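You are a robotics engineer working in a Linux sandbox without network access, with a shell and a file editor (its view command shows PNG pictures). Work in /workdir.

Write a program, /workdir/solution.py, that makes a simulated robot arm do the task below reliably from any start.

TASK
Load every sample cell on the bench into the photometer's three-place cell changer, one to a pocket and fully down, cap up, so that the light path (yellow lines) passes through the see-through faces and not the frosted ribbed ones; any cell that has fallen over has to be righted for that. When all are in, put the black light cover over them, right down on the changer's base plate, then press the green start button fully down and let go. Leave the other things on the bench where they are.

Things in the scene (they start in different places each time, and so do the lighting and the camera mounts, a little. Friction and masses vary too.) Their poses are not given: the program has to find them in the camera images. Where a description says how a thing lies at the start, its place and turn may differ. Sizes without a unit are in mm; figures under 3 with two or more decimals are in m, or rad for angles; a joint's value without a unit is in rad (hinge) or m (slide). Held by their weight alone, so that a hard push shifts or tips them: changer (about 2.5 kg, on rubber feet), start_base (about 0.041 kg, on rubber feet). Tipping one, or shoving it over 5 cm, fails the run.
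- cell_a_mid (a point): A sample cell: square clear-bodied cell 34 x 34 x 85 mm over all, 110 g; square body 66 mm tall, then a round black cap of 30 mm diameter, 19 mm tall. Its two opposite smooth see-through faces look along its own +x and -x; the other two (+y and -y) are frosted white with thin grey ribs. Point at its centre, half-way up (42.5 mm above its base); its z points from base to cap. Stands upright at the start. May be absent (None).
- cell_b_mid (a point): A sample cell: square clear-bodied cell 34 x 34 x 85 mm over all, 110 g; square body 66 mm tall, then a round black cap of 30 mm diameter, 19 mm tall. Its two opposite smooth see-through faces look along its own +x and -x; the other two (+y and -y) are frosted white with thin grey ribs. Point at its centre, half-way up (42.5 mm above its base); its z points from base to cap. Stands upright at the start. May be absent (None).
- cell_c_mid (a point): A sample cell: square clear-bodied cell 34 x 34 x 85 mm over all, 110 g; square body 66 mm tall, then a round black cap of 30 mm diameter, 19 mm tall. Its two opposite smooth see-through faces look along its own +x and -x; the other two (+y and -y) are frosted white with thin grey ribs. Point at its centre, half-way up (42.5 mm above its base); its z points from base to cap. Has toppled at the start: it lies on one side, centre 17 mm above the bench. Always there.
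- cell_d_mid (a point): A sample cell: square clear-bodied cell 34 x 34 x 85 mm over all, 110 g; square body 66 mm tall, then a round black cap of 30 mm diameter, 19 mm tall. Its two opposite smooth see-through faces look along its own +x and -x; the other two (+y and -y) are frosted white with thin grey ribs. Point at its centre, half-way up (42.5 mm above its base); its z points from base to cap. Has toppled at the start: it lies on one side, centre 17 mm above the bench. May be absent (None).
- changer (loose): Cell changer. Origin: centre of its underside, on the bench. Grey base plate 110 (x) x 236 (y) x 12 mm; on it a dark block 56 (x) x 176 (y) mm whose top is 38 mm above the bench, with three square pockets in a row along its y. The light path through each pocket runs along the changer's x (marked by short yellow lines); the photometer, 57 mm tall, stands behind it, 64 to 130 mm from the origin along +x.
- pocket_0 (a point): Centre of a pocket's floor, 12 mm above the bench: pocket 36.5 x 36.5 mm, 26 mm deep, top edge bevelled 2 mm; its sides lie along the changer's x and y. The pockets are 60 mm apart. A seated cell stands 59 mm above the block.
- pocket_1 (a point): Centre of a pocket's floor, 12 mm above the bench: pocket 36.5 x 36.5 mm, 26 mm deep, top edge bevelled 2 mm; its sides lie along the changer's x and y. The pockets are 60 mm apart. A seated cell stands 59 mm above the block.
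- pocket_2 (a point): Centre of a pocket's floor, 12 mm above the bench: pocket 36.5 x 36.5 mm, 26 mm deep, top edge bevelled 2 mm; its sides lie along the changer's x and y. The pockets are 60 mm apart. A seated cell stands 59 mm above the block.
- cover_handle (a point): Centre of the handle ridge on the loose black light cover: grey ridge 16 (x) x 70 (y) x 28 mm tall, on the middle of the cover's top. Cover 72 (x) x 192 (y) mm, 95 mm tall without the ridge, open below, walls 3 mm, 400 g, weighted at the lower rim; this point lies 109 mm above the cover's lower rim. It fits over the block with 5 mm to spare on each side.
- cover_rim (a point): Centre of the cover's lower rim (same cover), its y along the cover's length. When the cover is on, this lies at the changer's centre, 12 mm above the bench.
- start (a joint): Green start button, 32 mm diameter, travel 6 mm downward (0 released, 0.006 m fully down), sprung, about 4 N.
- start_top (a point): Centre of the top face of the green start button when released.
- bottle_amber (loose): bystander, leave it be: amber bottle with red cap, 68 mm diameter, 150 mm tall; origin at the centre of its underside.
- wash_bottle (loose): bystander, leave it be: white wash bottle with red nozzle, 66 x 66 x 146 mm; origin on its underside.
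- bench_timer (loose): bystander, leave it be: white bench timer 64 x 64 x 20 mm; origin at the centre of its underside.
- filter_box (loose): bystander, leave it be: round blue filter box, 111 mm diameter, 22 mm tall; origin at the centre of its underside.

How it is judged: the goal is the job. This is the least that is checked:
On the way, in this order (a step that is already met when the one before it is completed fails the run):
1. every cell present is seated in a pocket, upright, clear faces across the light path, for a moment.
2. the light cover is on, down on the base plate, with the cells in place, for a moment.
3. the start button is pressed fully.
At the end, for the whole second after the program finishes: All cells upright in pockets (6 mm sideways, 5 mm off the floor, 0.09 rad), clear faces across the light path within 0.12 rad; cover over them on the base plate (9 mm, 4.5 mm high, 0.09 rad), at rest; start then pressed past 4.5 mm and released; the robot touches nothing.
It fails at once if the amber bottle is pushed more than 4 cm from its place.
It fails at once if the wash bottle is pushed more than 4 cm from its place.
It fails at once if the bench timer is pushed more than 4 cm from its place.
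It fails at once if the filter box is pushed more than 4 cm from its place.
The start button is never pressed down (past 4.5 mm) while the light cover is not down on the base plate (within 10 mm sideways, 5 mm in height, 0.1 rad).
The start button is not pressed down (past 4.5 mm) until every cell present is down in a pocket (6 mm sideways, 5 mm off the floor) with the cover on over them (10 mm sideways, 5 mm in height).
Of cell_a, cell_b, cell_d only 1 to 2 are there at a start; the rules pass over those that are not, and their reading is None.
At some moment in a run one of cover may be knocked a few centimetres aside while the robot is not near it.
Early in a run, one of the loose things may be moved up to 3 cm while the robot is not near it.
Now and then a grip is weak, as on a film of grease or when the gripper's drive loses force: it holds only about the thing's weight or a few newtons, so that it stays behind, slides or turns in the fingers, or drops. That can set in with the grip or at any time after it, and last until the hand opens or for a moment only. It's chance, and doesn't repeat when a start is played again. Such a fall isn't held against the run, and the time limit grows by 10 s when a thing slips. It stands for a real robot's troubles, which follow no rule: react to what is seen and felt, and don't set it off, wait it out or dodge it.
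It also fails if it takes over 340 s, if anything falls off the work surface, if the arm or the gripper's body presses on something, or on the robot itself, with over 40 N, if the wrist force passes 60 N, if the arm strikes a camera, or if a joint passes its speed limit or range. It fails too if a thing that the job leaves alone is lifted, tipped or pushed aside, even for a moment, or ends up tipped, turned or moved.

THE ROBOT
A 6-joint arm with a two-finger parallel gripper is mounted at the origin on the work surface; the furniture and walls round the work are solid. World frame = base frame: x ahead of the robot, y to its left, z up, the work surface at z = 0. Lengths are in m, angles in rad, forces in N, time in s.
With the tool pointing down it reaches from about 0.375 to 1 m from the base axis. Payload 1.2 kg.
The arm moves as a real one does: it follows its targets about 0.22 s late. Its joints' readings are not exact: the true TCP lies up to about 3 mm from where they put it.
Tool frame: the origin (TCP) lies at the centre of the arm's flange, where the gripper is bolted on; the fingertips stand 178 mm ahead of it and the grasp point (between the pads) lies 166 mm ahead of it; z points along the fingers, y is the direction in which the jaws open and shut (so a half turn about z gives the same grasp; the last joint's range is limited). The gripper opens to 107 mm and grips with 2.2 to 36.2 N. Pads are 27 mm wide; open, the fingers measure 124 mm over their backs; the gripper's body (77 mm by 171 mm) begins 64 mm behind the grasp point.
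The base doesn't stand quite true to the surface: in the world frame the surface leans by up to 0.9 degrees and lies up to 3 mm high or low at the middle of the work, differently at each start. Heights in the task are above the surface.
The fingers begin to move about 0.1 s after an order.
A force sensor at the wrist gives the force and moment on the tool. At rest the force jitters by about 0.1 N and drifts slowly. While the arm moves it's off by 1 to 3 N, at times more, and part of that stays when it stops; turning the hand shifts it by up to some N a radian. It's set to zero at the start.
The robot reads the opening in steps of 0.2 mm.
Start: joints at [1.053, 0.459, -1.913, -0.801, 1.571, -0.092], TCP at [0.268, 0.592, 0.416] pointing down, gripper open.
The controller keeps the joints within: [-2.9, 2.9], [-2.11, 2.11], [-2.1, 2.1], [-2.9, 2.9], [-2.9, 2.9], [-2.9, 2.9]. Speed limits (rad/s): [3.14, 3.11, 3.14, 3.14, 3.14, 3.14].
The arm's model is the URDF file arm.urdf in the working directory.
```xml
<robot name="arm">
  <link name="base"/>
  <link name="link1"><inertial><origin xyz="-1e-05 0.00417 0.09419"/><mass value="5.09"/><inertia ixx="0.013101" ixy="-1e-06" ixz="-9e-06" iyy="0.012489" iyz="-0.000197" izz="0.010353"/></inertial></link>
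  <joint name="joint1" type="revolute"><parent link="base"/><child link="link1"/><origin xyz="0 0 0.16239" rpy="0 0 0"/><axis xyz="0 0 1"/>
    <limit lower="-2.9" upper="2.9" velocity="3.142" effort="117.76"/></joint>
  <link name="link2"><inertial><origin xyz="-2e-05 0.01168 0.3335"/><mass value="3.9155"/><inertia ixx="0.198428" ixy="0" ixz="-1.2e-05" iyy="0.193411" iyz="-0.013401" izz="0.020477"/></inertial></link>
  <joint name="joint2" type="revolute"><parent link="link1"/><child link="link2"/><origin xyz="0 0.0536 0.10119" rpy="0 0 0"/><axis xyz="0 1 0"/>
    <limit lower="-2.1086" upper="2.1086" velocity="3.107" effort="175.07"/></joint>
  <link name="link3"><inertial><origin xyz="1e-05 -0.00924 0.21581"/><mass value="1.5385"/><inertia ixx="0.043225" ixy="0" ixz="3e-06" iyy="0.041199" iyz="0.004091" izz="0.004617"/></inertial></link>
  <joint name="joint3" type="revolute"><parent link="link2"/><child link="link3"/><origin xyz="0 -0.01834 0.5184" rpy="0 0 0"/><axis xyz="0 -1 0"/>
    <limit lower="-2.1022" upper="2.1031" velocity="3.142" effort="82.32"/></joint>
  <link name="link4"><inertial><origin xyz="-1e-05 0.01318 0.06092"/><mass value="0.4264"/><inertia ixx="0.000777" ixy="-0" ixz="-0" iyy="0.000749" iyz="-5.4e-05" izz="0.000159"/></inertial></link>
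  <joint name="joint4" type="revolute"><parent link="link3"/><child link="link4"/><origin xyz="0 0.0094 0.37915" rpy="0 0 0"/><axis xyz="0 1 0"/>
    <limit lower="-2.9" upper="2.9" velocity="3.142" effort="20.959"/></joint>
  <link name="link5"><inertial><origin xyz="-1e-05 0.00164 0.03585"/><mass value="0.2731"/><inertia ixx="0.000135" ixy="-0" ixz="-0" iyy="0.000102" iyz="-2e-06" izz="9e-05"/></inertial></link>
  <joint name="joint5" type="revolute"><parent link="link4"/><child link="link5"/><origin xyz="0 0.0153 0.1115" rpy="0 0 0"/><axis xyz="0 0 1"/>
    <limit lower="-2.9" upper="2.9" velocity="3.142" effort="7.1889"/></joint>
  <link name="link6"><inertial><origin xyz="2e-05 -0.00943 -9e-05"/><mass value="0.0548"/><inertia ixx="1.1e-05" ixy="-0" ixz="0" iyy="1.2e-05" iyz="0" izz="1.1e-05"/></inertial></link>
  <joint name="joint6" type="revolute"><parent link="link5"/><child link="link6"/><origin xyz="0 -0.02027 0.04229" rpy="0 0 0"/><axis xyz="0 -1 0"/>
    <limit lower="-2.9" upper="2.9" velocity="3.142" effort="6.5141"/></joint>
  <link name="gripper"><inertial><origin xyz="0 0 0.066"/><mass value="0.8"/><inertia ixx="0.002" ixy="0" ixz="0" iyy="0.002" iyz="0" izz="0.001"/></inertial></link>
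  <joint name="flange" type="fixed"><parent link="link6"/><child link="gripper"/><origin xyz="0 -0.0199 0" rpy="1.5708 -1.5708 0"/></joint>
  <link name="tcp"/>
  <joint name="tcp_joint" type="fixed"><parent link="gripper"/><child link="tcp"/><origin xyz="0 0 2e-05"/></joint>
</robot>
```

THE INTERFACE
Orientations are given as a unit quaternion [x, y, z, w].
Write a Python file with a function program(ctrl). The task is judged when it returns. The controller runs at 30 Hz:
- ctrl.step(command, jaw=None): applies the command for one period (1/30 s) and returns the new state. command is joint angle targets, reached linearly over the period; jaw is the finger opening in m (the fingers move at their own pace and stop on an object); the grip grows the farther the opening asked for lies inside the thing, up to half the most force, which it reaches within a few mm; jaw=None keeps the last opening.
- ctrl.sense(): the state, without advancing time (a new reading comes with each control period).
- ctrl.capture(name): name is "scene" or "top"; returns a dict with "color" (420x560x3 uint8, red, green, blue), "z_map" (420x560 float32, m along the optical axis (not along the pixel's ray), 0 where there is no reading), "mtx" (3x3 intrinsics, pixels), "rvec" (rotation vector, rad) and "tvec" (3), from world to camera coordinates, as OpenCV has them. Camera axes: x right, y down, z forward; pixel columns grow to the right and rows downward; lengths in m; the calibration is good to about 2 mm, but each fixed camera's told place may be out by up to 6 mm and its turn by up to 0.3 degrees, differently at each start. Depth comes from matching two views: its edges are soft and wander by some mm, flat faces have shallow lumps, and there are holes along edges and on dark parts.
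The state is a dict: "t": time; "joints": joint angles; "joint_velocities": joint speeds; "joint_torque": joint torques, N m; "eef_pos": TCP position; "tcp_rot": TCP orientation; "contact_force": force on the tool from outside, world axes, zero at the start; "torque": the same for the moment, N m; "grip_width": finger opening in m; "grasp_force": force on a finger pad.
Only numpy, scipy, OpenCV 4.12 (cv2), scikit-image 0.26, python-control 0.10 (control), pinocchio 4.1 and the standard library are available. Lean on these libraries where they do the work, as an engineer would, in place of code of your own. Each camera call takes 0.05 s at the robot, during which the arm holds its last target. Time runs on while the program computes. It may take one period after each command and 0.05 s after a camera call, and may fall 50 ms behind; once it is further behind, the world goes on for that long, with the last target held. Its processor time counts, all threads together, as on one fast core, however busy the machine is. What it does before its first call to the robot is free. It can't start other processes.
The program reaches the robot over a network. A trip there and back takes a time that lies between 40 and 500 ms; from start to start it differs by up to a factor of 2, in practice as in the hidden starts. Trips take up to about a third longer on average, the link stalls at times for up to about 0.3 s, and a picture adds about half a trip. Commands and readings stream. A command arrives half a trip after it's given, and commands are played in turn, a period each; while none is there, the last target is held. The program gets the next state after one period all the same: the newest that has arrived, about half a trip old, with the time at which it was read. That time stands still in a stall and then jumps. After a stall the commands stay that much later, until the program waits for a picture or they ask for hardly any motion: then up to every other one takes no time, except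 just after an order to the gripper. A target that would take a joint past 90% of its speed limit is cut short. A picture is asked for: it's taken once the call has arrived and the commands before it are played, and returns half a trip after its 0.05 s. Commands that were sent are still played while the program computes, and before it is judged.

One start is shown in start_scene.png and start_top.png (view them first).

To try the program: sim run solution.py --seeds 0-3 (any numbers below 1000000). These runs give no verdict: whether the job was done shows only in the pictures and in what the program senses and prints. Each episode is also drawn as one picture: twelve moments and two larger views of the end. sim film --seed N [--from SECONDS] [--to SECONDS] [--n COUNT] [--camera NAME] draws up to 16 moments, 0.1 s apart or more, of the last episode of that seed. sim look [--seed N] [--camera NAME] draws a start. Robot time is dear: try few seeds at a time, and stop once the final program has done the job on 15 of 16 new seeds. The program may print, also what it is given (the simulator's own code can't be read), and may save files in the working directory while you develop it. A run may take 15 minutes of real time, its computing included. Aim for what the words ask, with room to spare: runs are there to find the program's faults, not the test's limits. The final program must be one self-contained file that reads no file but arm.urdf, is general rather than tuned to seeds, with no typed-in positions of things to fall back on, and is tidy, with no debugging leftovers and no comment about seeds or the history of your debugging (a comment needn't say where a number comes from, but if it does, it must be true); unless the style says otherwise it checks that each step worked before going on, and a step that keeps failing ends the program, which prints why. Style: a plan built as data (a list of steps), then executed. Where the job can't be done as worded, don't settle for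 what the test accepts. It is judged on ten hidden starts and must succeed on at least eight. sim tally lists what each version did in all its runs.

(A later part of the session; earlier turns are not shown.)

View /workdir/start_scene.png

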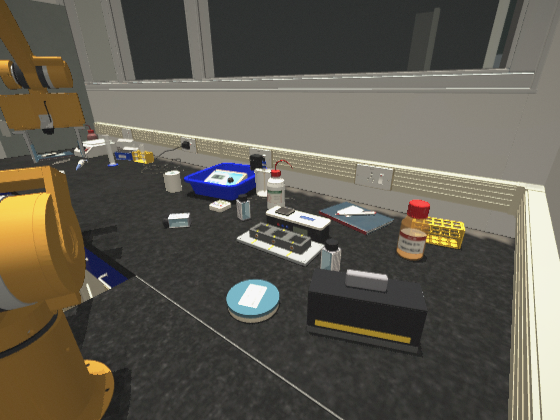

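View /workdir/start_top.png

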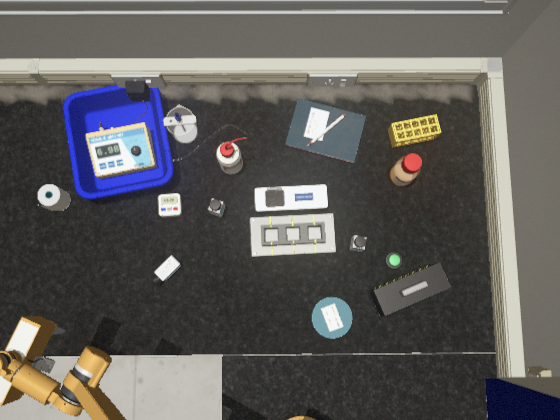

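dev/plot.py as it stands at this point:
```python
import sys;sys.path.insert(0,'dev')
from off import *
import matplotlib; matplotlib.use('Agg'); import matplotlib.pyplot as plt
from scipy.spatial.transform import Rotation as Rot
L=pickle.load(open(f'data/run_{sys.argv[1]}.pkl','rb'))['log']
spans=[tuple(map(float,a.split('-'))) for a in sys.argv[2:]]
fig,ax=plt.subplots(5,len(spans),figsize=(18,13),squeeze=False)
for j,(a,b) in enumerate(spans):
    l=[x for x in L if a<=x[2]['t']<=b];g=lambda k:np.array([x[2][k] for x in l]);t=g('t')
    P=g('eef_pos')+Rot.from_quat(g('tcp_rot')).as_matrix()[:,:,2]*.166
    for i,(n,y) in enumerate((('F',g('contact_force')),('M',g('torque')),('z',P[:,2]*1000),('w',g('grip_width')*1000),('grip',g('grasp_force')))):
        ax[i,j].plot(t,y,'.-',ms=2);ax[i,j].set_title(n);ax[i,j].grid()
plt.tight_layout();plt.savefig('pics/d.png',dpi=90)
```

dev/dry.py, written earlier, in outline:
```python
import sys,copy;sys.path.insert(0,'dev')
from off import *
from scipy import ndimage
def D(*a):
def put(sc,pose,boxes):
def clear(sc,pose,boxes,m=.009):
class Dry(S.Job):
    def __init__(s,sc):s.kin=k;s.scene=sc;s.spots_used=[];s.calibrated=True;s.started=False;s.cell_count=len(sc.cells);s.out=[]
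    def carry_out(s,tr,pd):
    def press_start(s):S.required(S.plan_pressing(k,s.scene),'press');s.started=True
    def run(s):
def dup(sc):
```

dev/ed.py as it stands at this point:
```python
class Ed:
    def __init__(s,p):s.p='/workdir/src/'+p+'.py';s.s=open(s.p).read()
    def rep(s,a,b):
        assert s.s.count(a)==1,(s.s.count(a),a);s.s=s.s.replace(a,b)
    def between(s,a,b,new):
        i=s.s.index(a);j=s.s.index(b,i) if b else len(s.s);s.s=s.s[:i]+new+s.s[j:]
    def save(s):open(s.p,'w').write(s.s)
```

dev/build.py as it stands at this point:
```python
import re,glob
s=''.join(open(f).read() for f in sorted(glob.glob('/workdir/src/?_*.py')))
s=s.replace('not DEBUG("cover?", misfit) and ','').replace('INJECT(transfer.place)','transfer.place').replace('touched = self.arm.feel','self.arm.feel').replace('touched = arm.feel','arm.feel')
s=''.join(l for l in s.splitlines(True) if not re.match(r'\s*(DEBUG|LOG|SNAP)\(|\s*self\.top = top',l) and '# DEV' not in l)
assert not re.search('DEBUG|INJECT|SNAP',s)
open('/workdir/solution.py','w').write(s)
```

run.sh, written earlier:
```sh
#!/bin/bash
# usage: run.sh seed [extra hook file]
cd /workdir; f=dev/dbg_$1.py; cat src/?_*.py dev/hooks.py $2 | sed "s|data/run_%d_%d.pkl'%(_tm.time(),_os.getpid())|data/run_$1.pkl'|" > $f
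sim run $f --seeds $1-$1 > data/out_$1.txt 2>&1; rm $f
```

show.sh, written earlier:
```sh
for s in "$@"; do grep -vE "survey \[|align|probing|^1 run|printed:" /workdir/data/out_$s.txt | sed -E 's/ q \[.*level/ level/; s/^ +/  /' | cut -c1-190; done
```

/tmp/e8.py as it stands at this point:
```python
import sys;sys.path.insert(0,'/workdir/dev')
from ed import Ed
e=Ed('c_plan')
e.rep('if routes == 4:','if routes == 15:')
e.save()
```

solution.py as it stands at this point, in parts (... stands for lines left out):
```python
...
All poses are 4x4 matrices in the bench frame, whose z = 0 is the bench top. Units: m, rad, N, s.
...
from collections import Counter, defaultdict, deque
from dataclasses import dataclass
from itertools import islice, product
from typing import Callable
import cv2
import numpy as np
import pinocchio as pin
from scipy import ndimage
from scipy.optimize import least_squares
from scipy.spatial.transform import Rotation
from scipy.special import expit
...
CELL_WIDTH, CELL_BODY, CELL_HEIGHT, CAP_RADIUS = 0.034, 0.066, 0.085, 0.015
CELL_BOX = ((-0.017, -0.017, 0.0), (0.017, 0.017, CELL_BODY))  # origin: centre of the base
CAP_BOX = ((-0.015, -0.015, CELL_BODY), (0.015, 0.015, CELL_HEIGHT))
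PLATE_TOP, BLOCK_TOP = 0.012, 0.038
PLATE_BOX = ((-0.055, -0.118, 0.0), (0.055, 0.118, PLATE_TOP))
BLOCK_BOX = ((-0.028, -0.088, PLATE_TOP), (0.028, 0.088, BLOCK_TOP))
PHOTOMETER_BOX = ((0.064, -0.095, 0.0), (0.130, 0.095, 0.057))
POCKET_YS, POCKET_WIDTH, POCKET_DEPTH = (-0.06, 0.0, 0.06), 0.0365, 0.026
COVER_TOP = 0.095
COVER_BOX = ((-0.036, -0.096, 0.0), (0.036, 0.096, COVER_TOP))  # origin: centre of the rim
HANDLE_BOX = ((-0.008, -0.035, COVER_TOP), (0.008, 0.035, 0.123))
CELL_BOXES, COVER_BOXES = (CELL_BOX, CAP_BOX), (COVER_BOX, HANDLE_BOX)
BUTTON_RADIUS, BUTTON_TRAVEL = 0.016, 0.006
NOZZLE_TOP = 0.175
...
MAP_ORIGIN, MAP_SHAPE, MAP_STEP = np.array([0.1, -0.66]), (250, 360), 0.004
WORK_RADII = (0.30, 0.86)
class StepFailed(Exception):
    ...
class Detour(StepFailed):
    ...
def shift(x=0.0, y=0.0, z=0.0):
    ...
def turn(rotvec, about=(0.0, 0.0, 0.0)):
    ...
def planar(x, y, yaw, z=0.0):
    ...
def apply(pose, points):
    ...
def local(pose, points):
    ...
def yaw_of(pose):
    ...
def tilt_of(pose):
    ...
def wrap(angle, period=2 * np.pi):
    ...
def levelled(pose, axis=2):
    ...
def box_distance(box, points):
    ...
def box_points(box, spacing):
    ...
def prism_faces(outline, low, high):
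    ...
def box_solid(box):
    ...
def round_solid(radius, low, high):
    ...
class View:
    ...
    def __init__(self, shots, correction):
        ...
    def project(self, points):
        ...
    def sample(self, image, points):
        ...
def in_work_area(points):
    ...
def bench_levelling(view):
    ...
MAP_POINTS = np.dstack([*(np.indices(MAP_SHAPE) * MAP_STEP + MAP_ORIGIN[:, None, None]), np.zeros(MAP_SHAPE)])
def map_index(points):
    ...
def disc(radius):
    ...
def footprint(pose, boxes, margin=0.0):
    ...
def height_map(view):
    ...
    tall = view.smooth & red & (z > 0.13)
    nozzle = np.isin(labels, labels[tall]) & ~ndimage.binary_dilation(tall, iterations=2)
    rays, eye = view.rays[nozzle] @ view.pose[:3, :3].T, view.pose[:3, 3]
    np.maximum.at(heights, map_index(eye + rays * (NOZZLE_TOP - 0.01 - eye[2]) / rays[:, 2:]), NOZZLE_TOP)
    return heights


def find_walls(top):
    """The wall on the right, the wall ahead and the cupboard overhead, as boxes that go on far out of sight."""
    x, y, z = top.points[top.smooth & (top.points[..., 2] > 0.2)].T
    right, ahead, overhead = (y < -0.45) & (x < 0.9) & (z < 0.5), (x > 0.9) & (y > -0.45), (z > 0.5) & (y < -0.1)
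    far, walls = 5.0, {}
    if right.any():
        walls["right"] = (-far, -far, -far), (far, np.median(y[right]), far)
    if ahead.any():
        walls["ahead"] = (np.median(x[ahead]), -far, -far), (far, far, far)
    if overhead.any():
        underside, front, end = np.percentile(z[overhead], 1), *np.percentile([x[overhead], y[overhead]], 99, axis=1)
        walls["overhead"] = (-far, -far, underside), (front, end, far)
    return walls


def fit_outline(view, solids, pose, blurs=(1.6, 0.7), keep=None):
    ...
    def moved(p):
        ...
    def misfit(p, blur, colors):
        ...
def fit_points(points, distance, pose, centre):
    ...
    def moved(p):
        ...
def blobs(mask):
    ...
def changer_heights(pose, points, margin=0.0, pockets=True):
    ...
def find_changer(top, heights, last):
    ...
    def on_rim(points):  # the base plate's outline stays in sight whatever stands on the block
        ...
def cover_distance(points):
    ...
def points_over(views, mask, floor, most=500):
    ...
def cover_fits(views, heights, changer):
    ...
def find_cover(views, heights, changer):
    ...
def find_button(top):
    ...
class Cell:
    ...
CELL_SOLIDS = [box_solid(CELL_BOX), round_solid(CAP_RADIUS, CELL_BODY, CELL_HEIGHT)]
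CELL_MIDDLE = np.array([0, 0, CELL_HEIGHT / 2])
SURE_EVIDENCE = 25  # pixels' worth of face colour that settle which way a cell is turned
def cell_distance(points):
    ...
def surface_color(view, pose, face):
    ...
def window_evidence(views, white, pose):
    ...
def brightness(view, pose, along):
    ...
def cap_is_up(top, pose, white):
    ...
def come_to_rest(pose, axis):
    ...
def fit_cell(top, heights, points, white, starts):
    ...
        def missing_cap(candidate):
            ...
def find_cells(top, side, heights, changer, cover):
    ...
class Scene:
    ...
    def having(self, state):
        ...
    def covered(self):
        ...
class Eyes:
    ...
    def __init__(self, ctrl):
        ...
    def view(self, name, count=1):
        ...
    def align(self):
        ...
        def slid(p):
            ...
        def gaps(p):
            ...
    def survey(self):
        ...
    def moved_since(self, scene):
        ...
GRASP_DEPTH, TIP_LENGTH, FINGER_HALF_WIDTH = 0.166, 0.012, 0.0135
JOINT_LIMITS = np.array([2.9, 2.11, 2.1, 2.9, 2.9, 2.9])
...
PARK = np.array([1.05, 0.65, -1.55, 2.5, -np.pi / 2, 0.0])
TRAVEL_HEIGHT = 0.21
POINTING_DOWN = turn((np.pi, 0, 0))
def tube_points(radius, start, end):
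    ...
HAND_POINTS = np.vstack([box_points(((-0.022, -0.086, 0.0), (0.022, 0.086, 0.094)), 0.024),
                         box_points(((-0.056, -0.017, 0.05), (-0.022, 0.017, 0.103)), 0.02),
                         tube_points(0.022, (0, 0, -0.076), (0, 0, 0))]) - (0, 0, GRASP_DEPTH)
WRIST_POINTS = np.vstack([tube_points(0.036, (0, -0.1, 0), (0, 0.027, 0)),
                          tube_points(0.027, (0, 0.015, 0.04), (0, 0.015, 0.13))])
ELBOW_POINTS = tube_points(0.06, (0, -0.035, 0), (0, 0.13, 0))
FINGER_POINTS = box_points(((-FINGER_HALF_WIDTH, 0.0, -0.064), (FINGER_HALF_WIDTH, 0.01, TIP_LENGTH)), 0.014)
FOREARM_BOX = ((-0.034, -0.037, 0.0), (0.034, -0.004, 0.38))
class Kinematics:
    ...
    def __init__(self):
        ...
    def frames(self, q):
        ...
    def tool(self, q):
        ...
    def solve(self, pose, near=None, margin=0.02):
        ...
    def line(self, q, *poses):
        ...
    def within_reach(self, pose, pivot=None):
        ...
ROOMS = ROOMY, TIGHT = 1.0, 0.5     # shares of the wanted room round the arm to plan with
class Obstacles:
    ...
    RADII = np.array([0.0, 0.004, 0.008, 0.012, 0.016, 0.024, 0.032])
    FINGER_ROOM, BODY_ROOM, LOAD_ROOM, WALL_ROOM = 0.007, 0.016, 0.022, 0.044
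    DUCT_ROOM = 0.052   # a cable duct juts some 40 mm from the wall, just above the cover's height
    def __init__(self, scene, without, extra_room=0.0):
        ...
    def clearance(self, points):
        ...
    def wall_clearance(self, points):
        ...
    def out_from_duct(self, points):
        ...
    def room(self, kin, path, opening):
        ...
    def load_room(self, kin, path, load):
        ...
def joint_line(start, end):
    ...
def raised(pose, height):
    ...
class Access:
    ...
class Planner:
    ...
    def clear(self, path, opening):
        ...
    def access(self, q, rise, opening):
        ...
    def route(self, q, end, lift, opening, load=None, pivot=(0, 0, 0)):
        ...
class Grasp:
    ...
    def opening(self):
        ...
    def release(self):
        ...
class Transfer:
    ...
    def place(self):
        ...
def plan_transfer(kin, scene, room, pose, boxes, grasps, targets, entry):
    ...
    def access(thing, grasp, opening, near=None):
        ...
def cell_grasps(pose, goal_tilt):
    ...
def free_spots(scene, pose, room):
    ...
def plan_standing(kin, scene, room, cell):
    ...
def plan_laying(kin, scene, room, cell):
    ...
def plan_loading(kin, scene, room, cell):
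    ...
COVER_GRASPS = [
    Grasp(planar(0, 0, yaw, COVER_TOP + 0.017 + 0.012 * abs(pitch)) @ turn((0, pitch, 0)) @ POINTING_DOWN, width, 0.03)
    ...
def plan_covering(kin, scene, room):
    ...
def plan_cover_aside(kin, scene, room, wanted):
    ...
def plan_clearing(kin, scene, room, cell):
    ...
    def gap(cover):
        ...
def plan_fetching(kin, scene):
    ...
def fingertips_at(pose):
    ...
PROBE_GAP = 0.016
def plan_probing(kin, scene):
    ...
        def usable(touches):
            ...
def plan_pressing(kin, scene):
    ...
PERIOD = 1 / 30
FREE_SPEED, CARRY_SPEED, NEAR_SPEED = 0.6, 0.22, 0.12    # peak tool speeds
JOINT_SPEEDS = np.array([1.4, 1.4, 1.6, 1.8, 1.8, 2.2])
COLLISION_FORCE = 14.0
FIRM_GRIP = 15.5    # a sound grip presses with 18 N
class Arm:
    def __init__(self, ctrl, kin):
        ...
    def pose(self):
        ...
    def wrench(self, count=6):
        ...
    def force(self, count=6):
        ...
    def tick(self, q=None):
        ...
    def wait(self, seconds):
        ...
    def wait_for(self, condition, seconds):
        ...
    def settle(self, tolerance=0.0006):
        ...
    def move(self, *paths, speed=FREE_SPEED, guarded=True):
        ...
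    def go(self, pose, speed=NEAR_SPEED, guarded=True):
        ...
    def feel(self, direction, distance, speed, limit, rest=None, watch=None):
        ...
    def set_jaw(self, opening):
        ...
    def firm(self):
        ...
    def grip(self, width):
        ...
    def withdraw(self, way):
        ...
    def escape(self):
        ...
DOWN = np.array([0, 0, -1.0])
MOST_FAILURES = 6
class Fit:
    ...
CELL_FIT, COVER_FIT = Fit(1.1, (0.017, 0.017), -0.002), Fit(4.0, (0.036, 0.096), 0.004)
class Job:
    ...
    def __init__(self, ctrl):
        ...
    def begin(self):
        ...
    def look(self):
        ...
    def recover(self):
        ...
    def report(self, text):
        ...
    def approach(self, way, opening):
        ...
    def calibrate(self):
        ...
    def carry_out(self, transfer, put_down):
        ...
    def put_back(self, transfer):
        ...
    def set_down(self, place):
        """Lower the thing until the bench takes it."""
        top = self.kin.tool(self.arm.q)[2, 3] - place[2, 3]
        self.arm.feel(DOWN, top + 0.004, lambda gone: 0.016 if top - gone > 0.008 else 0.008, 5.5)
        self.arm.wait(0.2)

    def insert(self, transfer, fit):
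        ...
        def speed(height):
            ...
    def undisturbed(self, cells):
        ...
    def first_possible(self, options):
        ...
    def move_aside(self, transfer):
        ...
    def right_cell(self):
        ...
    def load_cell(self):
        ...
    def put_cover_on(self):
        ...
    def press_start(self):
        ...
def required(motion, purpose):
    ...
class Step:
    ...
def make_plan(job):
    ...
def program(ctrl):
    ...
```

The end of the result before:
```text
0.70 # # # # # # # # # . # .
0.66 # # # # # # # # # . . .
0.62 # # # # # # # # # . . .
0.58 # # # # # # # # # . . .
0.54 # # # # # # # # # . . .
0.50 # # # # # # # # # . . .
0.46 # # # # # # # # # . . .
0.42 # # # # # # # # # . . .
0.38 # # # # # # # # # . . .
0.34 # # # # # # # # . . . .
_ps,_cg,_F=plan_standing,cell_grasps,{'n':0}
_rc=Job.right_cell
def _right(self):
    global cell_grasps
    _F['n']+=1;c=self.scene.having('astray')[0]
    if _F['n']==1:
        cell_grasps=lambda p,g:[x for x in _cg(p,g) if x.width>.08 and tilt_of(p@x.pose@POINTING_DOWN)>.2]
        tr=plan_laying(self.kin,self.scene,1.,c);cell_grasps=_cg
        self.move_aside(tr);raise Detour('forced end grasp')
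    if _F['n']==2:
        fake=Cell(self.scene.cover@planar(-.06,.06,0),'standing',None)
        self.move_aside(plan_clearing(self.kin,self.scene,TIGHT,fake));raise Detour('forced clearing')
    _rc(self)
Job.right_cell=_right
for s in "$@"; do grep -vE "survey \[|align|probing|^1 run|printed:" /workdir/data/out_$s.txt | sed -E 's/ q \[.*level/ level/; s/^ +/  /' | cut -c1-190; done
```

```bash
cd /workdir && cat > dev/x_wall.py <<'EOF'
_cal=Job.calibrate
def _calibrate(self):
    _cal(self)
    sc=self.scene;wy=sc.walls['right'][1][1];keep=Obstacles.LOAD_ROOM;Obstacles.LOAD_ROOM=.008
    tr=plan_transfer(self.kin,sc,TIGHT,sc.cover,COVER_BOXES,COVER_GRASPS,[(0,planar(sc.cover[0,3],wy+.047+.096,0))],.028)
    Obstacles.LOAD_ROOM=keep
    print('forced to wall',wy,tr is not None)
    if tr:self.move_aside(tr);print('cover now',self.scene.cover[:3,3],yaw_of(self.scene.cover))
Job.calibrate=_calibrate
EOF
(dev/run.sh 105 & dev/run.sh 18 & dev/run.sh 15 dev/x_wall.py & wait); dev/show.sh 105 18 15 | grep -v "^  grip\|insert"
```

```text
seed 105: ran (112.08 s, 3.32 s of it while the program computed)
  peaks (forces smoothed over 0.04 s; joint_speed as a share of its limit): {'wrist_N': 13.98, 'joint_speed': 0.69}
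  cover? 0.0022
  cover? 0.0016
  2.5 s  survey the bench: done
  cover? 0.0016
  offset [-0.0052 -0.0108 -0.0019] changer moved 0.0
  27.3 s  touch the changer: done
  transfer room 1.0 from [ 0.4806  0.0324 -0.    ] to [0.6187 0.0231 0.012 ] tilts 0.0 0.0 open 0.064 level 0.116
  cover? 0.0016
  seated 0.0012 -0.0013 145.3603
  45.3 s  load a cell: done
  transfer room 1.0 from [0.512  0.1391 0.017 ] to [0.488 0.128 0.   ] tilts 0.2618 1.309 open 0.064 level 0.074
  set down True 0.0003
  cover? 0.0015
  seated -0.0002 -0.0025 148.899
  60.8 s  right a cell: done
  transfer room 1.0 from [ 0.4889  0.1273 -0.    ] to [ 0.6186 -0.0369  0.012 ] tilts 0.0 0.0 open 0.064 level 0.176
  cover? 0.0015
  seated -0.0002 -0.002 124.9954
  seated 0.0019 -0.0011 151.4638
  78.9 s  load a cell: done
  transfer room 1.0 from [ 0.5062 -0.3321  0.    ] to [ 0.6186 -0.0369  0.012 ] tilts 0.4 0.4 open 0.046 level 0.2408
  cover? 0.0017
  98.8 s  put the cover on: done
  travel 0.0063
  cover? 0.0015
  109.9 s  press start: done
  109.9 s  the cells are loaded and covered, and start has been pressed
seed 105 drawn, picture: /workdir/pics/film_80_105.png
seed 18: ran (112.36 s, 3.1 s of it while the program computed)
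  peaks (forces smoothed over 0.04 s; joint_speed as a share of its limit): {'wrist_N': 14.11, 'joint_speed': 0.69}
  cover? 0.0023
  cover? 0.0016
  2.6 s  survey the bench: done
  cover? 0.0015
  offset [-0.0019 -0.0067  0.0034] changer moved 0.0
  26.0 s  touch the changer: done
  transfer room 1.0 from [ 0.6773  0.2393 -0.    ] to [0.6071 0.0187 0.012 ] tilts 0.0 0.0 open 0.064 level 0.116
  cover? 0.0015
  seated -0.0044 -0.007 222.2595
  43.9 s  load a cell: done
  transfer room 1.0 from [0.582  0.2299 0.017 ] to [0.588 0.172 0.   ] tilts 0.7854 0.7854 open 0.064 level 0.074
  set down False -0.0038
  cover? 0.0016
  seated -0.0039 -0.005 233.3465
  60.3 s  right a cell: done
  transfer room 1.0 from [ 0.5899  0.1715 -0.    ] to [ 0.5971 -0.0404  0.012 ] tilts 0.0 0.0 open 0.064 level 0.176
  cover? 0.0016
  seated -0.0029 -0.0056 221.1167
  seated -0.0037 -0.0071 231.7899
  79.2 s  load a cell: done
  transfer room 1.0 from [ 0.6321 -0.3552  0.    ] to [ 0.5971 -0.0404  0.012 ] tilts 0.4 0.4 open 0.046 level 0.2404
  cover? 0.0016
  99.0 s  put the cover on: done
  travel 0.0064
  cover? 0.0016
  110.2 s  press start: done
  110.2 s  the cells are loaded and covered, and start has been pressed
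seed 18 drawn, picture: /workdir/pics/film_81_18.png
seed 15: ran (143.3 s, 5.11 s of it while the program computed)
  peaks (forces smoothed over 0.04 s; joint_speed as a share of its limit): {'wrist_N': 13.76, 'joint_speed': 0.68}
  cover? 0.0022
  cover? 0.0017
  2.5 s  survey the bench: done
  cover? 0.0016
  offset [ 0.001  -0.0041 -0.0011] changer moved 0.0
  transfer room 0.5 from [ 0.5883 -0.3574  0.    ] to [ 0.5883 -0.3944  0.    ] tilts 0.4 0.4 open 0.046 level 0.2358
  forced to wall -0.5373758700871004 True
  set down True 0.0
  cover? 0.0024
  cover now [ 0.5235 -0.3984  0.    ] -0.02469437021111083
  45.2 s  touch the changer: done
  transfer room 1.0 from [0.5157 0.2839 0.    ] to [0.6436 0.0372 0.012 ] tilts 0.0 0.0 open 0.064 level 0.128
  cover? 0.0023
  seated -0.0049 -0.0091 171.4492
  63.8 s  load a cell: done
  transfer room 1.0 from [0.5166 0.1498 0.017 ] to [0.504 0.08  0.   ] tilts 0.7854 0.7854 open 0.064 level 0.074
  set down True -0.0
  cover? 0.0023
  seated -0.0042 -0.0069 180.2405
  79.3 s  right a cell: done
  transfer room 1.0 from [0.5049 0.08   0.    ] to [ 0.6328 -0.0218  0.012 ] tilts 0.0 0.0 open 0.064 level 0.176
  cover? 0.0024
  seated -0.0021 -0.0052 164.5399
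  seated -0.0031 -0.0078 160.7932
  98.2 s  load a cell: done
  transfer room 0.5 from [ 0.5235 -0.3984  0.    ] to [ 0.5235 -0.3384  0.    ] tilts 0.6 0.6 open 0.046 level 0.1692
  106.2 s  put the cover on: the thing slipped out of the fingers
  cover? 0.0016
  seated -0.0043 -0.0074 166.0239
  seated -0.0025 -0.0068 157.6654
  transfer room 0.5 from [ 0.5237 -0.3807  0.    ] to [ 0.6328 -0.0218  0.012 ] tilts 0.4 0.4 open 0.046 level 0.2288
  cover? 0.0015
  129.6 s  put the cover on: done
  travel 0.0061
  cover? 0.0015
  141.1 s  press start: done
  141.1 s  the cells are loaded and covered, and start has been pressed
seed 15 drawn, picture: /workdir/pics/film_79_15.png
```

```bash
cd /workdir && python3 dev/plot.py 15 101-107 113-128 && python3 - <<'EOF'
import sys;sys.path.insert(0,'dev')
from dry import *
S.DEBUG=lambda *a:None
for s in (105,18,15):
    e=S.Eyes(Fake(pickle.load(open(f'data/s{s}.pkl','rb'))));e.align();sc=e.survey()
    k.world_from_bench=pickle.load(open(f'data/snap_{s}_3.pkl','rb'))['wfb']
    L=pickle.load(open(f'data/run_{s}.pkl','rb'))['log']
    F=[k.frames(np.array(x[2]['joints'])) for x in L[::3]]
    print(s,{n:round(min(S.box_distance(w,np.vstack([S.apply(f[1],S.WRIST_POINTS),S.apply(f[2],S.ELBOW_POINTS)])).min() for f in F),3) for n,w in sc.walls.items()})
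EOF
```

View /workdir/pics/d.png

```text
105 {'right': np.float64(0.081), 'ahead': np.float64(0.207), 'overhead': np.float64(0.047)}
18 {'right': np.float64(0.064), 'ahead': np.float64(0.131), 'overhead': np.float64(0.048)}
15 {'right': np.float64(0.025), 'ahead': np.float64(0.17), 'overhead': np.float64(0.11)}
```

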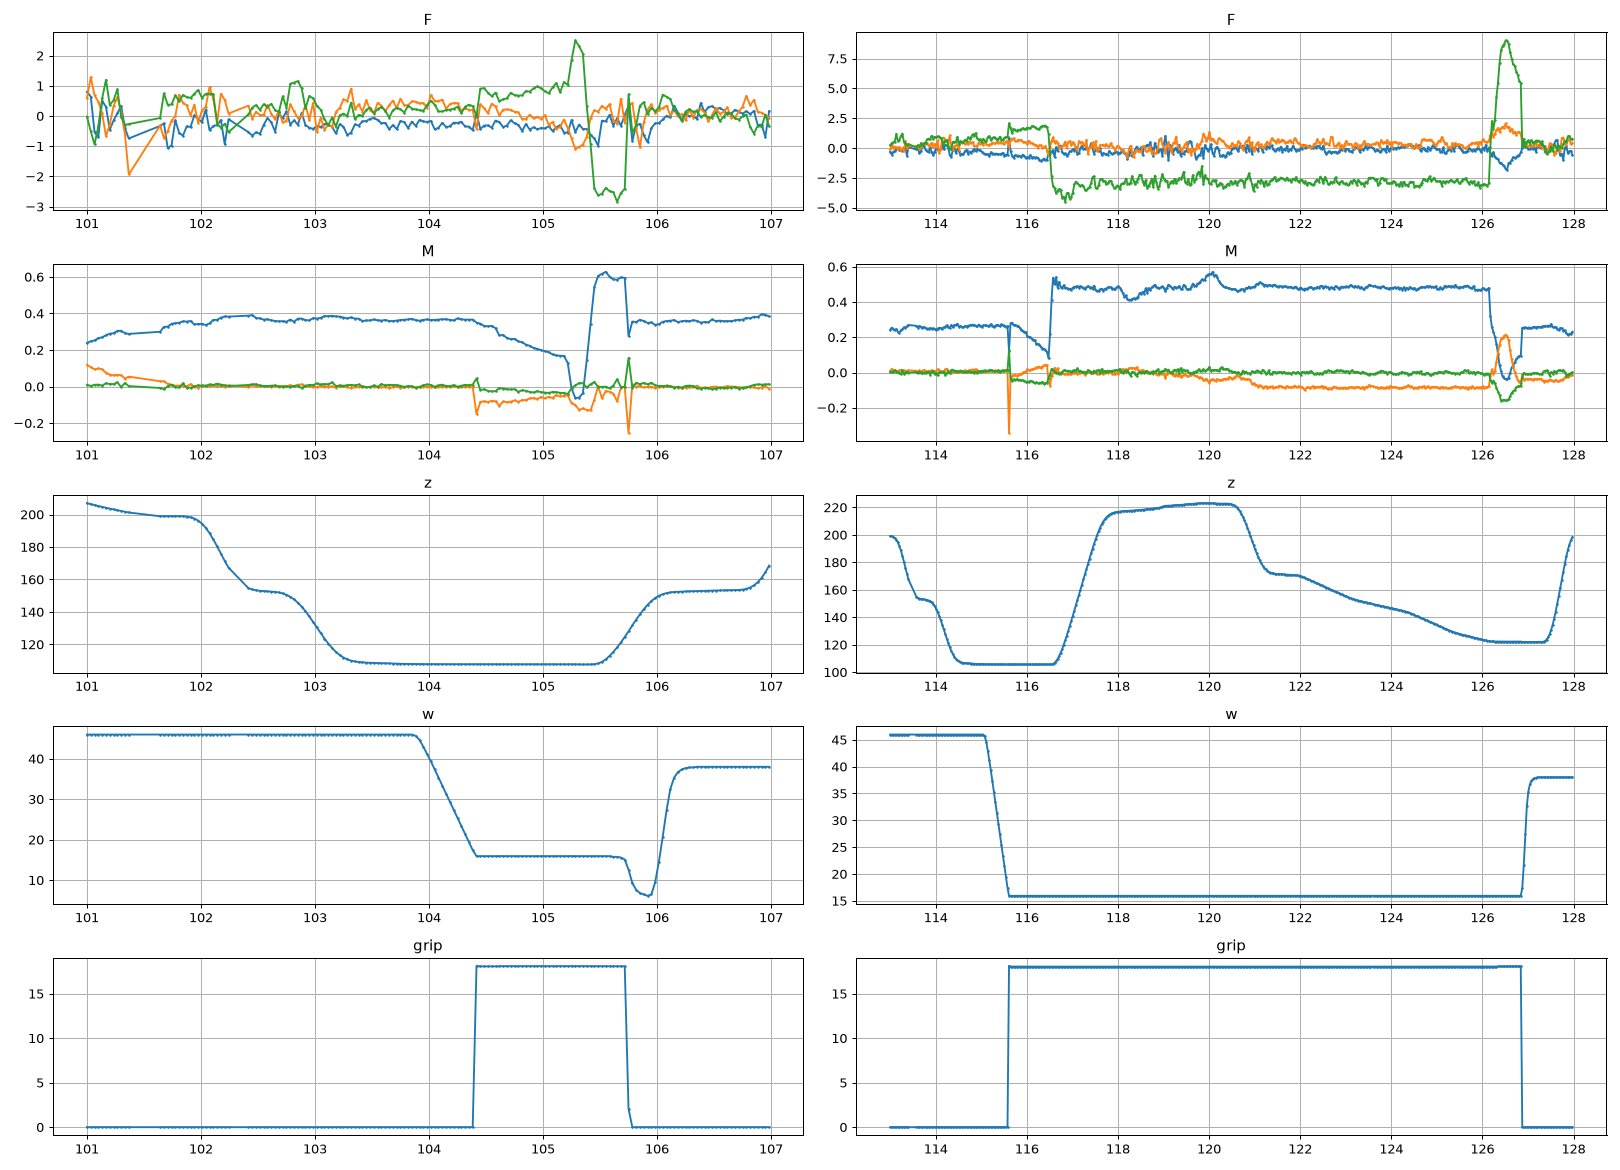

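```bash
cd /workdir && cat > dev/wall6.py <<'EOF'
import sys,glob;sys.path.insert(0,'dev')
from dry import *
S.DEBUG=lambda *a:None
def gap(sc,path):
    F=[k.frames(q) for q in path]
    return np.array([min(S.box_distance(w,np.vstack([S.apply(f[1],S.WRIST_POINTS),S.apply(f[2],S.ELBOW_POINTS),S.apply(f[0],S.HAND_POINTS)])).min() for f in F) for w in sc.walls.values()])
class A(S.Arm):
    def __init__(s,q):s.q=q;s.kin=k;s.P=[]
    def wait(s,t):pass
    def move(s,p,**kw):s.P+=list(p);s.q=p[-1]
for s in range(int(sys.argv[1]),int(sys.argv[2])):
    e=S.Eyes(Fake(pickle.load(open(f'data/s{s}.pkl','rb'))));e.align();sc=e.survey();k.world_from_bench=e.world_from_bench
    G=[];w=S.plan_pressing(k,sc);Q=[w.rise[0],w.climb[-1]]
    for j in range(5):
        s2=dup(sc);s2.cover=shove(s2,s2.cover,S.COVER_BOXES,0,.075,.2,.02)
        tr=S.plan_covering(k,s2,1.) or S.plan_covering(k,s2,.5)
        if tr:Q+=[tr.pick.rise[0],tr.pick.climb[-1],*tr.carry[1][::4]]
    for q in Q:
        a=A(q);a.escape(*([sc.walls] if len(sys.argv)>3 else []));G.append(gap(sc,a.P))
    print(s,np.min(G,0).round(3),flush=True)
EOF
export OPENBLAS_NUM_THREADS=1; for a in 0 12 24 36; do python3 dev/wall6.py $a $((a+12)) > /tmp/dry_$a.txt 2>&1 & done; wait; paste /tmp/dry_{0,12,24,36}.txt
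```

```text
0 [0.072 0.179 0.091]	12 [0.052 0.222 0.096]	24 [0.081 0.201 0.042]	36 [0.051 0.204 0.05 ]
1 [0.051 0.204 0.128]	13 [0.045 0.207 0.091]	25 [0.045 0.224 0.035]	37 [0.056 0.216 0.037]
2 [0.03  0.241 0.08 ]	14 [0.061 0.243 0.096]	26 [0.053 0.205 0.047]	38 [0.089 0.197 0.122]
3 [0.056 0.209 0.055]	15 [0.023 0.183 0.07 ]	27 [0.045 0.266 0.05 ]	39 [0.058 0.211 0.144]
4 [0.101 0.191 0.097]	16 [0.054 0.189 0.085]	28 [0.084 0.181 0.075]	40 [0.05  0.178 0.096]
5 [0.024 0.191 0.014]	17 [0.048 0.195 0.082]	29 [0.055 0.221 0.066]	41 [0.035 0.193 0.055]
6 [0.028 0.176 0.142]	18 [0.044 0.22  0.04 ]	30 [0.046 0.237 0.056]	42 [0.11  0.228 0.142]
7 [0.06  0.184 0.123]	19 [0.054 0.202 0.069]	31 [0.049 0.227 0.041]	43 [0.026 0.202 0.038]
8 [0.054 0.263 0.047]	20 [0.033 0.188 0.081]	32 [0.053 0.253 0.041]	44 [0.046 0.198 0.134]
9 [0.052 0.235 0.054]	21 [0.051 0.186 0.114]	33 [0.059 0.22  0.052]	45 [0.046 0.217 0.048]
10 [0.045 0.225 0.038]	22 [0.06  0.284 0.032]	34 [0.047 0.288 0.03 ]	46 [0.053 0.21  0.059]
11 [0.117 0.178 0.167]	23 [0.08  0.169 0.051]	35 [0.071 0.208 0.064]	47 [0.071 0.19  0.051]
```

```bash
cd /workdir && python3 - <<'EOF'
import sys; sys.path.insert(0,'/workdir/dev')
from ed import Ed
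e=Ed('d_run');e.rep("top + 0.004, lambda","top + 0.007, lambda");e.save()
EOF
python3 dev/build.py; awk 'length>120{print NR": "length}' solution.py; grep -n -B1 -A14 "def find_walls" solution.py; grep -n -A62 "^class Obstacles" solution.py; md5sum solution.py; sim run solution.py --seeds 108-111 2>&1 | tee data/final_108.txt
```

```text
220-
221:def find_walls(top):
222-    """The wall on the right, the wall ahead and the cupboard overhead, as boxes that go on far out of sight."""
223-    x, y, z = top.points[top.smooth & (top.points[..., 2] > 0.2)].T
224-    right, ahead, overhead = (y < -0.45) & (x < 0.9) & (z < 0.5), (x > 0.9) & (y > -0.45), (z > 0.5) & (y < -0.1)
225-    far, walls = 5.0, {}
226-    if right.any():
227-        walls["right"] = (-far, -far, -far), (far, np.median(y[right]), far)
228-    if ahead.any():
229-        walls["ahead"] = (np.median(x[ahead]), -far, -far), (far, far, far)
230-    if overhead.any():
231-        underside, front, end = np.percentile(z[overhead], 1), *np.percentile([x[overhead], y[overhead]], 99, axis=1)
232-        walls["overhead"] = (-far, -far, underside), (front, end, far)
233-    return walls
234-
235-
743:class Obstacles:
744-    """The height map and the walls as something to keep away from."""
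745-
746-    RADII = np.array([0.0, 0.004, 0.008, 0.012, 0.016, 0.024, 0.032])
747-    FINGER_ROOM, BODY_ROOM, LOAD_ROOM, WALL_ROOM = 0.007, 0.016, 0.022, 0.044
748-    DUCT_ROOM = 0.052   # a cable duct juts some 40 mm from the wall, just above the cover's height
749-
750-    def __init__(self, scene, without, extra_room=0.0):
751-        heights = np.where(without, 0, scene.heights)
752-        heights = np.maximum(heights, changer_heights(scene.changer, MAP_POINTS, pockets=False))
753-        for cell in scene.having("seated"):
754-            under = footprint(cell.pose, [CELL_BOX])
755-            heights[under] = np.maximum(heights[under], PLATE_TOP + CELL_HEIGHT)
756-        heights = np.where(heights > 0.009, heights, -1).astype(np.float32)
757-        self.grown = np.dstack([cv2.dilate(heights, disc(r)) for r in self.RADII])
758-        self.walls, self.extra_room = scene.walls, extra_room
759-
760-    def clearance(self, points):
761-        return np.maximum(self.RADII - 0.002, points[..., 2:] - self.grown[map_index(points)]).min()
762-
763-    def wall_clearance(self, points):
764-        return min((box_distance(wall, points).min() for wall in self.walls.values()), default=np.inf)
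765-
766-    def out_from_duct(self, points):
767-        """The move that lets points rise past the duct along the right wall."""
768-        lacking = self.walls["right"][1][1] + self.DUCT_ROOM - points[:, 1].min() if "right" in self.walls else 0.0
769-        return shift(0, lacking, 0.003) if lacking > 0 else np.eye(4)
770-
771-    def room(self, kin, path, opening):
772-        """The share of the wanted room that the arm has along a path."""
773-        fingers = FINGER_POINTS + (0, opening / 2, 0)
774-        fingers = np.vstack([fingers, fingers * (1, -1, 1)])
775-        least = np.inf
776-        for q in path:
777-            tool, wrist, forearm = kin.frames(q)
778-            tips, hand = apply(tool, fingers), apply(tool, HAND_POINTS)
779-            body = np.vstack([hand, apply(wrist, WRIST_POINTS)])
780-            if tips[:, 2].min() < 0.003 or body[:, 2].min() < 0.015:
781-                return 0.0
782-            if box_distance(FOREARM_BOX, local(forearm, hand)).min() < 0.004:
783-                return 0.0
784-            least = min(least, self.clearance(tips) / (self.FINGER_ROOM + self.extra_room),
785-                        self.clearance(body) / (self.BODY_ROOM + self.extra_room),
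786-                        self.wall_clearance(np.vstack([body, apply(forearm, ELBOW_POINTS)])) / self.WALL_ROOM)
787-            if least <= 0:
788-                break
789-        return least
790-
791-    def load_room(self, kin, path, load):
792-        """The same for points that the tool carries."""
793-        points = np.array([apply(kin.tool(q), load) for q in path])
794-        return min(self.clearance(points), self.wall_clearance(points), points[..., 2].min()) / self.LOAD_ROOM
795-
796-
797-def joint_line(start, end):
798-    return np.linspace(start, end, 2 + int(np.abs(end - start).max() / 0.06))
799-
800-
801-def raised(pose, height):
802-    return shift(z=height - pose[2, 3]) @ pose
803-
804-
805-@dataclass
f60e756d4ac71ce2b52ebccd3fbf5357  solution.py
seed 108: ran (152.47 s, 4.27 s of it while the program computed)
  peaks (forces smoothed over 0.04 s; joint_speed as a share of its limit): {'wrist_N': 13.17, 'joint_speed': 0.68}
  printed:
      2.5 s  survey the bench: done
     26.2 s  touch the changer: done
     44.2 s  load a cell: done
     59.7 s  right a cell: done
     82.0 s  load a cell: done
    100.0 s  right a cell: done
    117.6 s  load a cell: done
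    138.7 s  put the cover on: done
    150.4 s  press start: done
    150.4 s  the cells are loaded and covered, and start has been pressed
seed 109: ran (115.72 s, 3.61 s of it while the program computed)
  peaks (forces smoothed over 0.04 s; joint_speed as a share of its limit): {'wrist_N': 13.74, 'joint_speed': 0.66}
  printed:
      2.5 s  survey the bench: done
      6.1 s  touch the changer: something has moved since the survey
     30.1 s  touch the changer: done
     47.9 s  load a cell: done
     64.4 s  right a cell: done
     82.9 s  load a cell: done
    101.9 s  put the cover on: done
    113.6 s  press start: done
    113.6 s  the cells are loaded and covered, and start has been pressed
seed 110: ran (150.44 s, 4.62 s of it while the program computed)
  peaks (forces smoothed over 0.04 s; joint_speed as a share of its limit): {'wrist_N': 13.57, 'joint_speed': 0.7}
  printed:
      2.5 s  survey the bench: done
     27.6 s  touch the changer: done
     45.7 s  load a cell: done
     66.4 s  load a cell: done
     81.4 s  right a cell: had to make room first
     97.4 s  right a cell: done
    116.1 s  load a cell: done
    137.3 s  put the cover on: done
    148.4 s  press start: done
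    148.4 s  the cells are loaded and covered, and start has been pressed
seed 111: ran (134.73 s, 4.34 s of it while the program computed)
  peaks (forces smoothed over 0.04 s; joint_speed as a share of its limit): {'wrist_N': 15.5, 'joint_speed': 0.69}
  printed:
      2.6 s  survey the bench: done
     25.8 s  touch the changer: done
     44.3 s  load a cell: done
     62.5 s  load a cell: done
     79.7 s  right a cell: done
     99.8 s  load a cell: done
     99.8 s  put the cover on: there is no clear way to carry the cover
    120.1 s  put the cover on: done
    132.4 s  press start: done
    132.4 s  the cells are loaded and covered, and start has been pressed
seed 108 drawn, picture: /workdir/pics/film_85_108.png
seed 109 drawn, picture: /workdir/pics/film_85_109.png
seed 110 drawn, picture: /workdir/pics/film_85_110.png
seed 111 drawn, picture: /workdir/pics/film_85_111.png
4 run
```

```bash
cd /workdir && sim film --seed 111 --from 97 --to 125 --n 12 --camera top
```

View /workdir/pics/film_85_111.png

```text
picture: /workdir/pics/part_3_111.png
```

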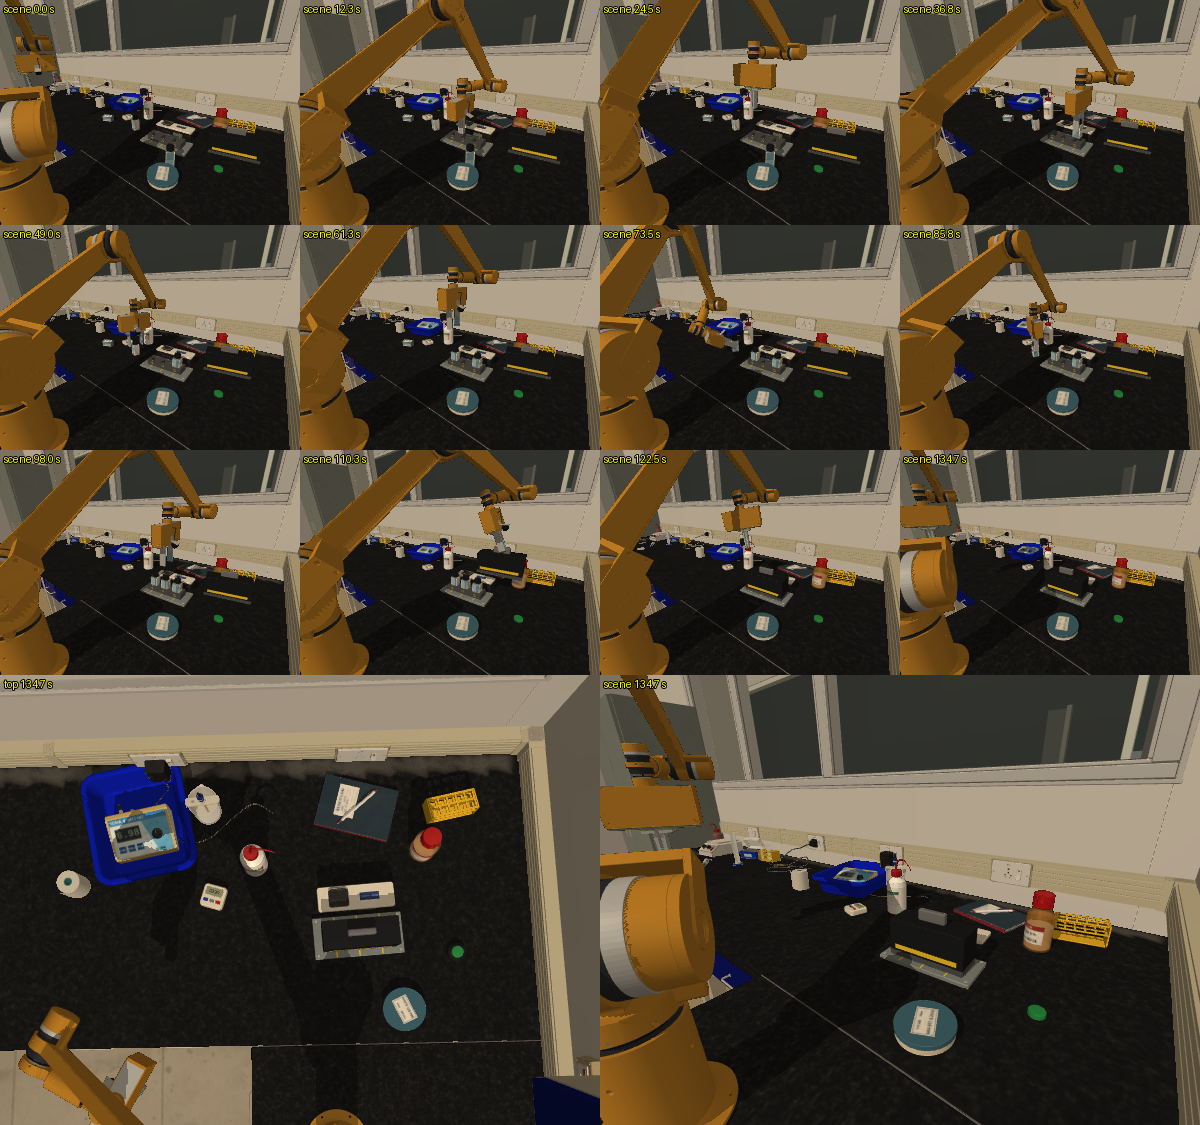

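View /workdir/pics/part_3_111.png

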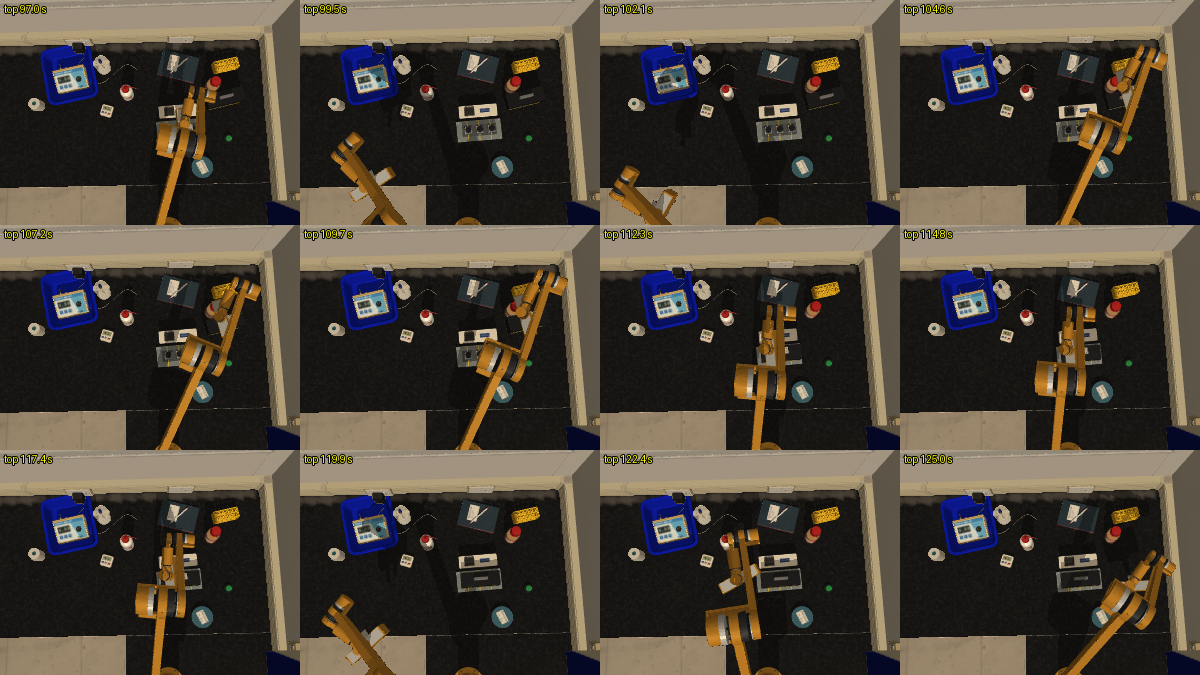

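```bash
cd /workdir && sed 's/SEED/111/' dev/grab.py > /tmp/g.py && sim run /tmp/g.py --seeds 111 | head -1; cat > dev/wall7.py <<'EOF'
import sys,glob;sys.path.insert(0,'dev')
from dry import *
S.DEBUG=lambda *a:None
for s in map(int,sys.argv[1:]):
    e=S.Eyes(Fake(pickle.load(open(f'data/s{s}.pkl','rb'))));e.align();sc=e.survey();k.world_from_bench=e.world_from_bench
    rng=np.random.default_rng(s);import dry;dry.rng=rng
    for c,y in zip(sc.cells,S.POCKET_YS):clear(sc,c.pose,CB);c.pose=sc.changer@S.shift(0,y,.012);c.state='seated'
    row='';bad=[]
    for j in range(24):
        s2=dup(sc);p=s2.cover=shove(s2,s2.cover,S.COVER_BOXES,.03,.075,.3,.02)
        r='#' if S.plan_covering(k,s2,1.) else '*' if S.plan_covering(k,s2,.5) else 'f' if S.plan_fetching(k,s2) else '.'
        row+=r
        if r=='.':bad.append(np.round([*p[:2,3],S.wrap(S.yaw_of(p),np.pi)],2).tolist())
    print(s,row,sc.cover[:2,3].round(2),bad,flush=True)
EOF
export OPENBLAS_NUM_THREADS=1; for a in 0 12 24 36; do python3 dev/wall7.py $(seq $a $((a+11))) > /tmp/dry_$a.txt 2>&1 & done; python3 dev/wall7.py 111 105; wait; cat /tmp/dry_{0,12,24,36}.txt
```

```text
seed 111: ran (2.18 s)
111 ##*##################### [ 0.62 -0.35] []
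105 ######################## [ 0.55 -0.36] []
0 ######################## [ 0.51 -0.26] []
1 ######################## [ 0.63 -0.25] []
2 ######*################# [ 0.48 -0.36] []
3 ######################## [ 0.45 -0.33] []
4 ######################## [ 0.55 -0.23] []
5 ######################## [ 0.5  -0.23] []
6 ######################## [ 0.65 -0.24] []
7 ######################## [ 0.65 -0.28] []
8 ######################## [ 0.46 -0.31] []
9 #################*###### [ 0.46 -0.34] []
10 ######################## [ 0.47 -0.28] []
11 ######################## [ 0.63 -0.23] []
12 ######################## [ 0.56 -0.35] []
13 ######################## [ 0.46 -0.34] []
14 ######################## [ 0.52 -0.35] []
15 **############*######### [ 0.59 -0.36] []
16 ######################## [ 0.55 -0.29] []
17 ######################## [ 0.54 -0.28] []
18 ########*############### [ 0.57 -0.36] []
19 ######################## [ 0.65 -0.28] []
20 #########*########*##### [ 0.63 -0.33] []
21 ######################## [ 0.56 -0.29] []
22 ######################## [ 0.48 -0.22] []
23 ######################## [ 0.46 -0.29] []
24 ######################## [ 0.63 -0.23] []
25 ######################## [ 0.48 -0.25] []
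26 ######################## [ 0.49 -0.32] []
27 ######################## [ 0.5  -0.32] []
28 ######################## [ 0.64 -0.22] []
29 ######################## [ 0.56 -0.31] []
30 ######################## [ 0.46 -0.36] []
31 ####*#####*############. [ 0.61 -0.35] [[0.68, -0.33, 0.27]]
32 ######################## [ 0.47 -0.35] []
33 *####*##*##########*##*# [ 0.43 -0.35] []
34 ######################## [ 0.46 -0.28] []
35 ######################## [ 0.44 -0.26] []
36 ######################## [ 0.49 -0.32] []
37 ######################## [ 0.6  -0.34] []
38 ######################## [ 0.59 -0.24] []
39 *####*###########*###### [ 0.54 -0.36] []
40 ######################## [ 0.58 -0.31] []
41 ############*########### [ 0.53 -0.29] []
42 ######################## [ 0.59 -0.2 ] []
43 ##.*############*####### [ 0.62 -0.32] [[0.66, -0.32, 0.39]]
44 ######################## [ 0.6  -0.34] []
45 ######################## [ 0.51 -0.35] []
46 *#############*######### [ 0.56 -0.35] []
47 ######################## [ 0.55 -0.24] []
```

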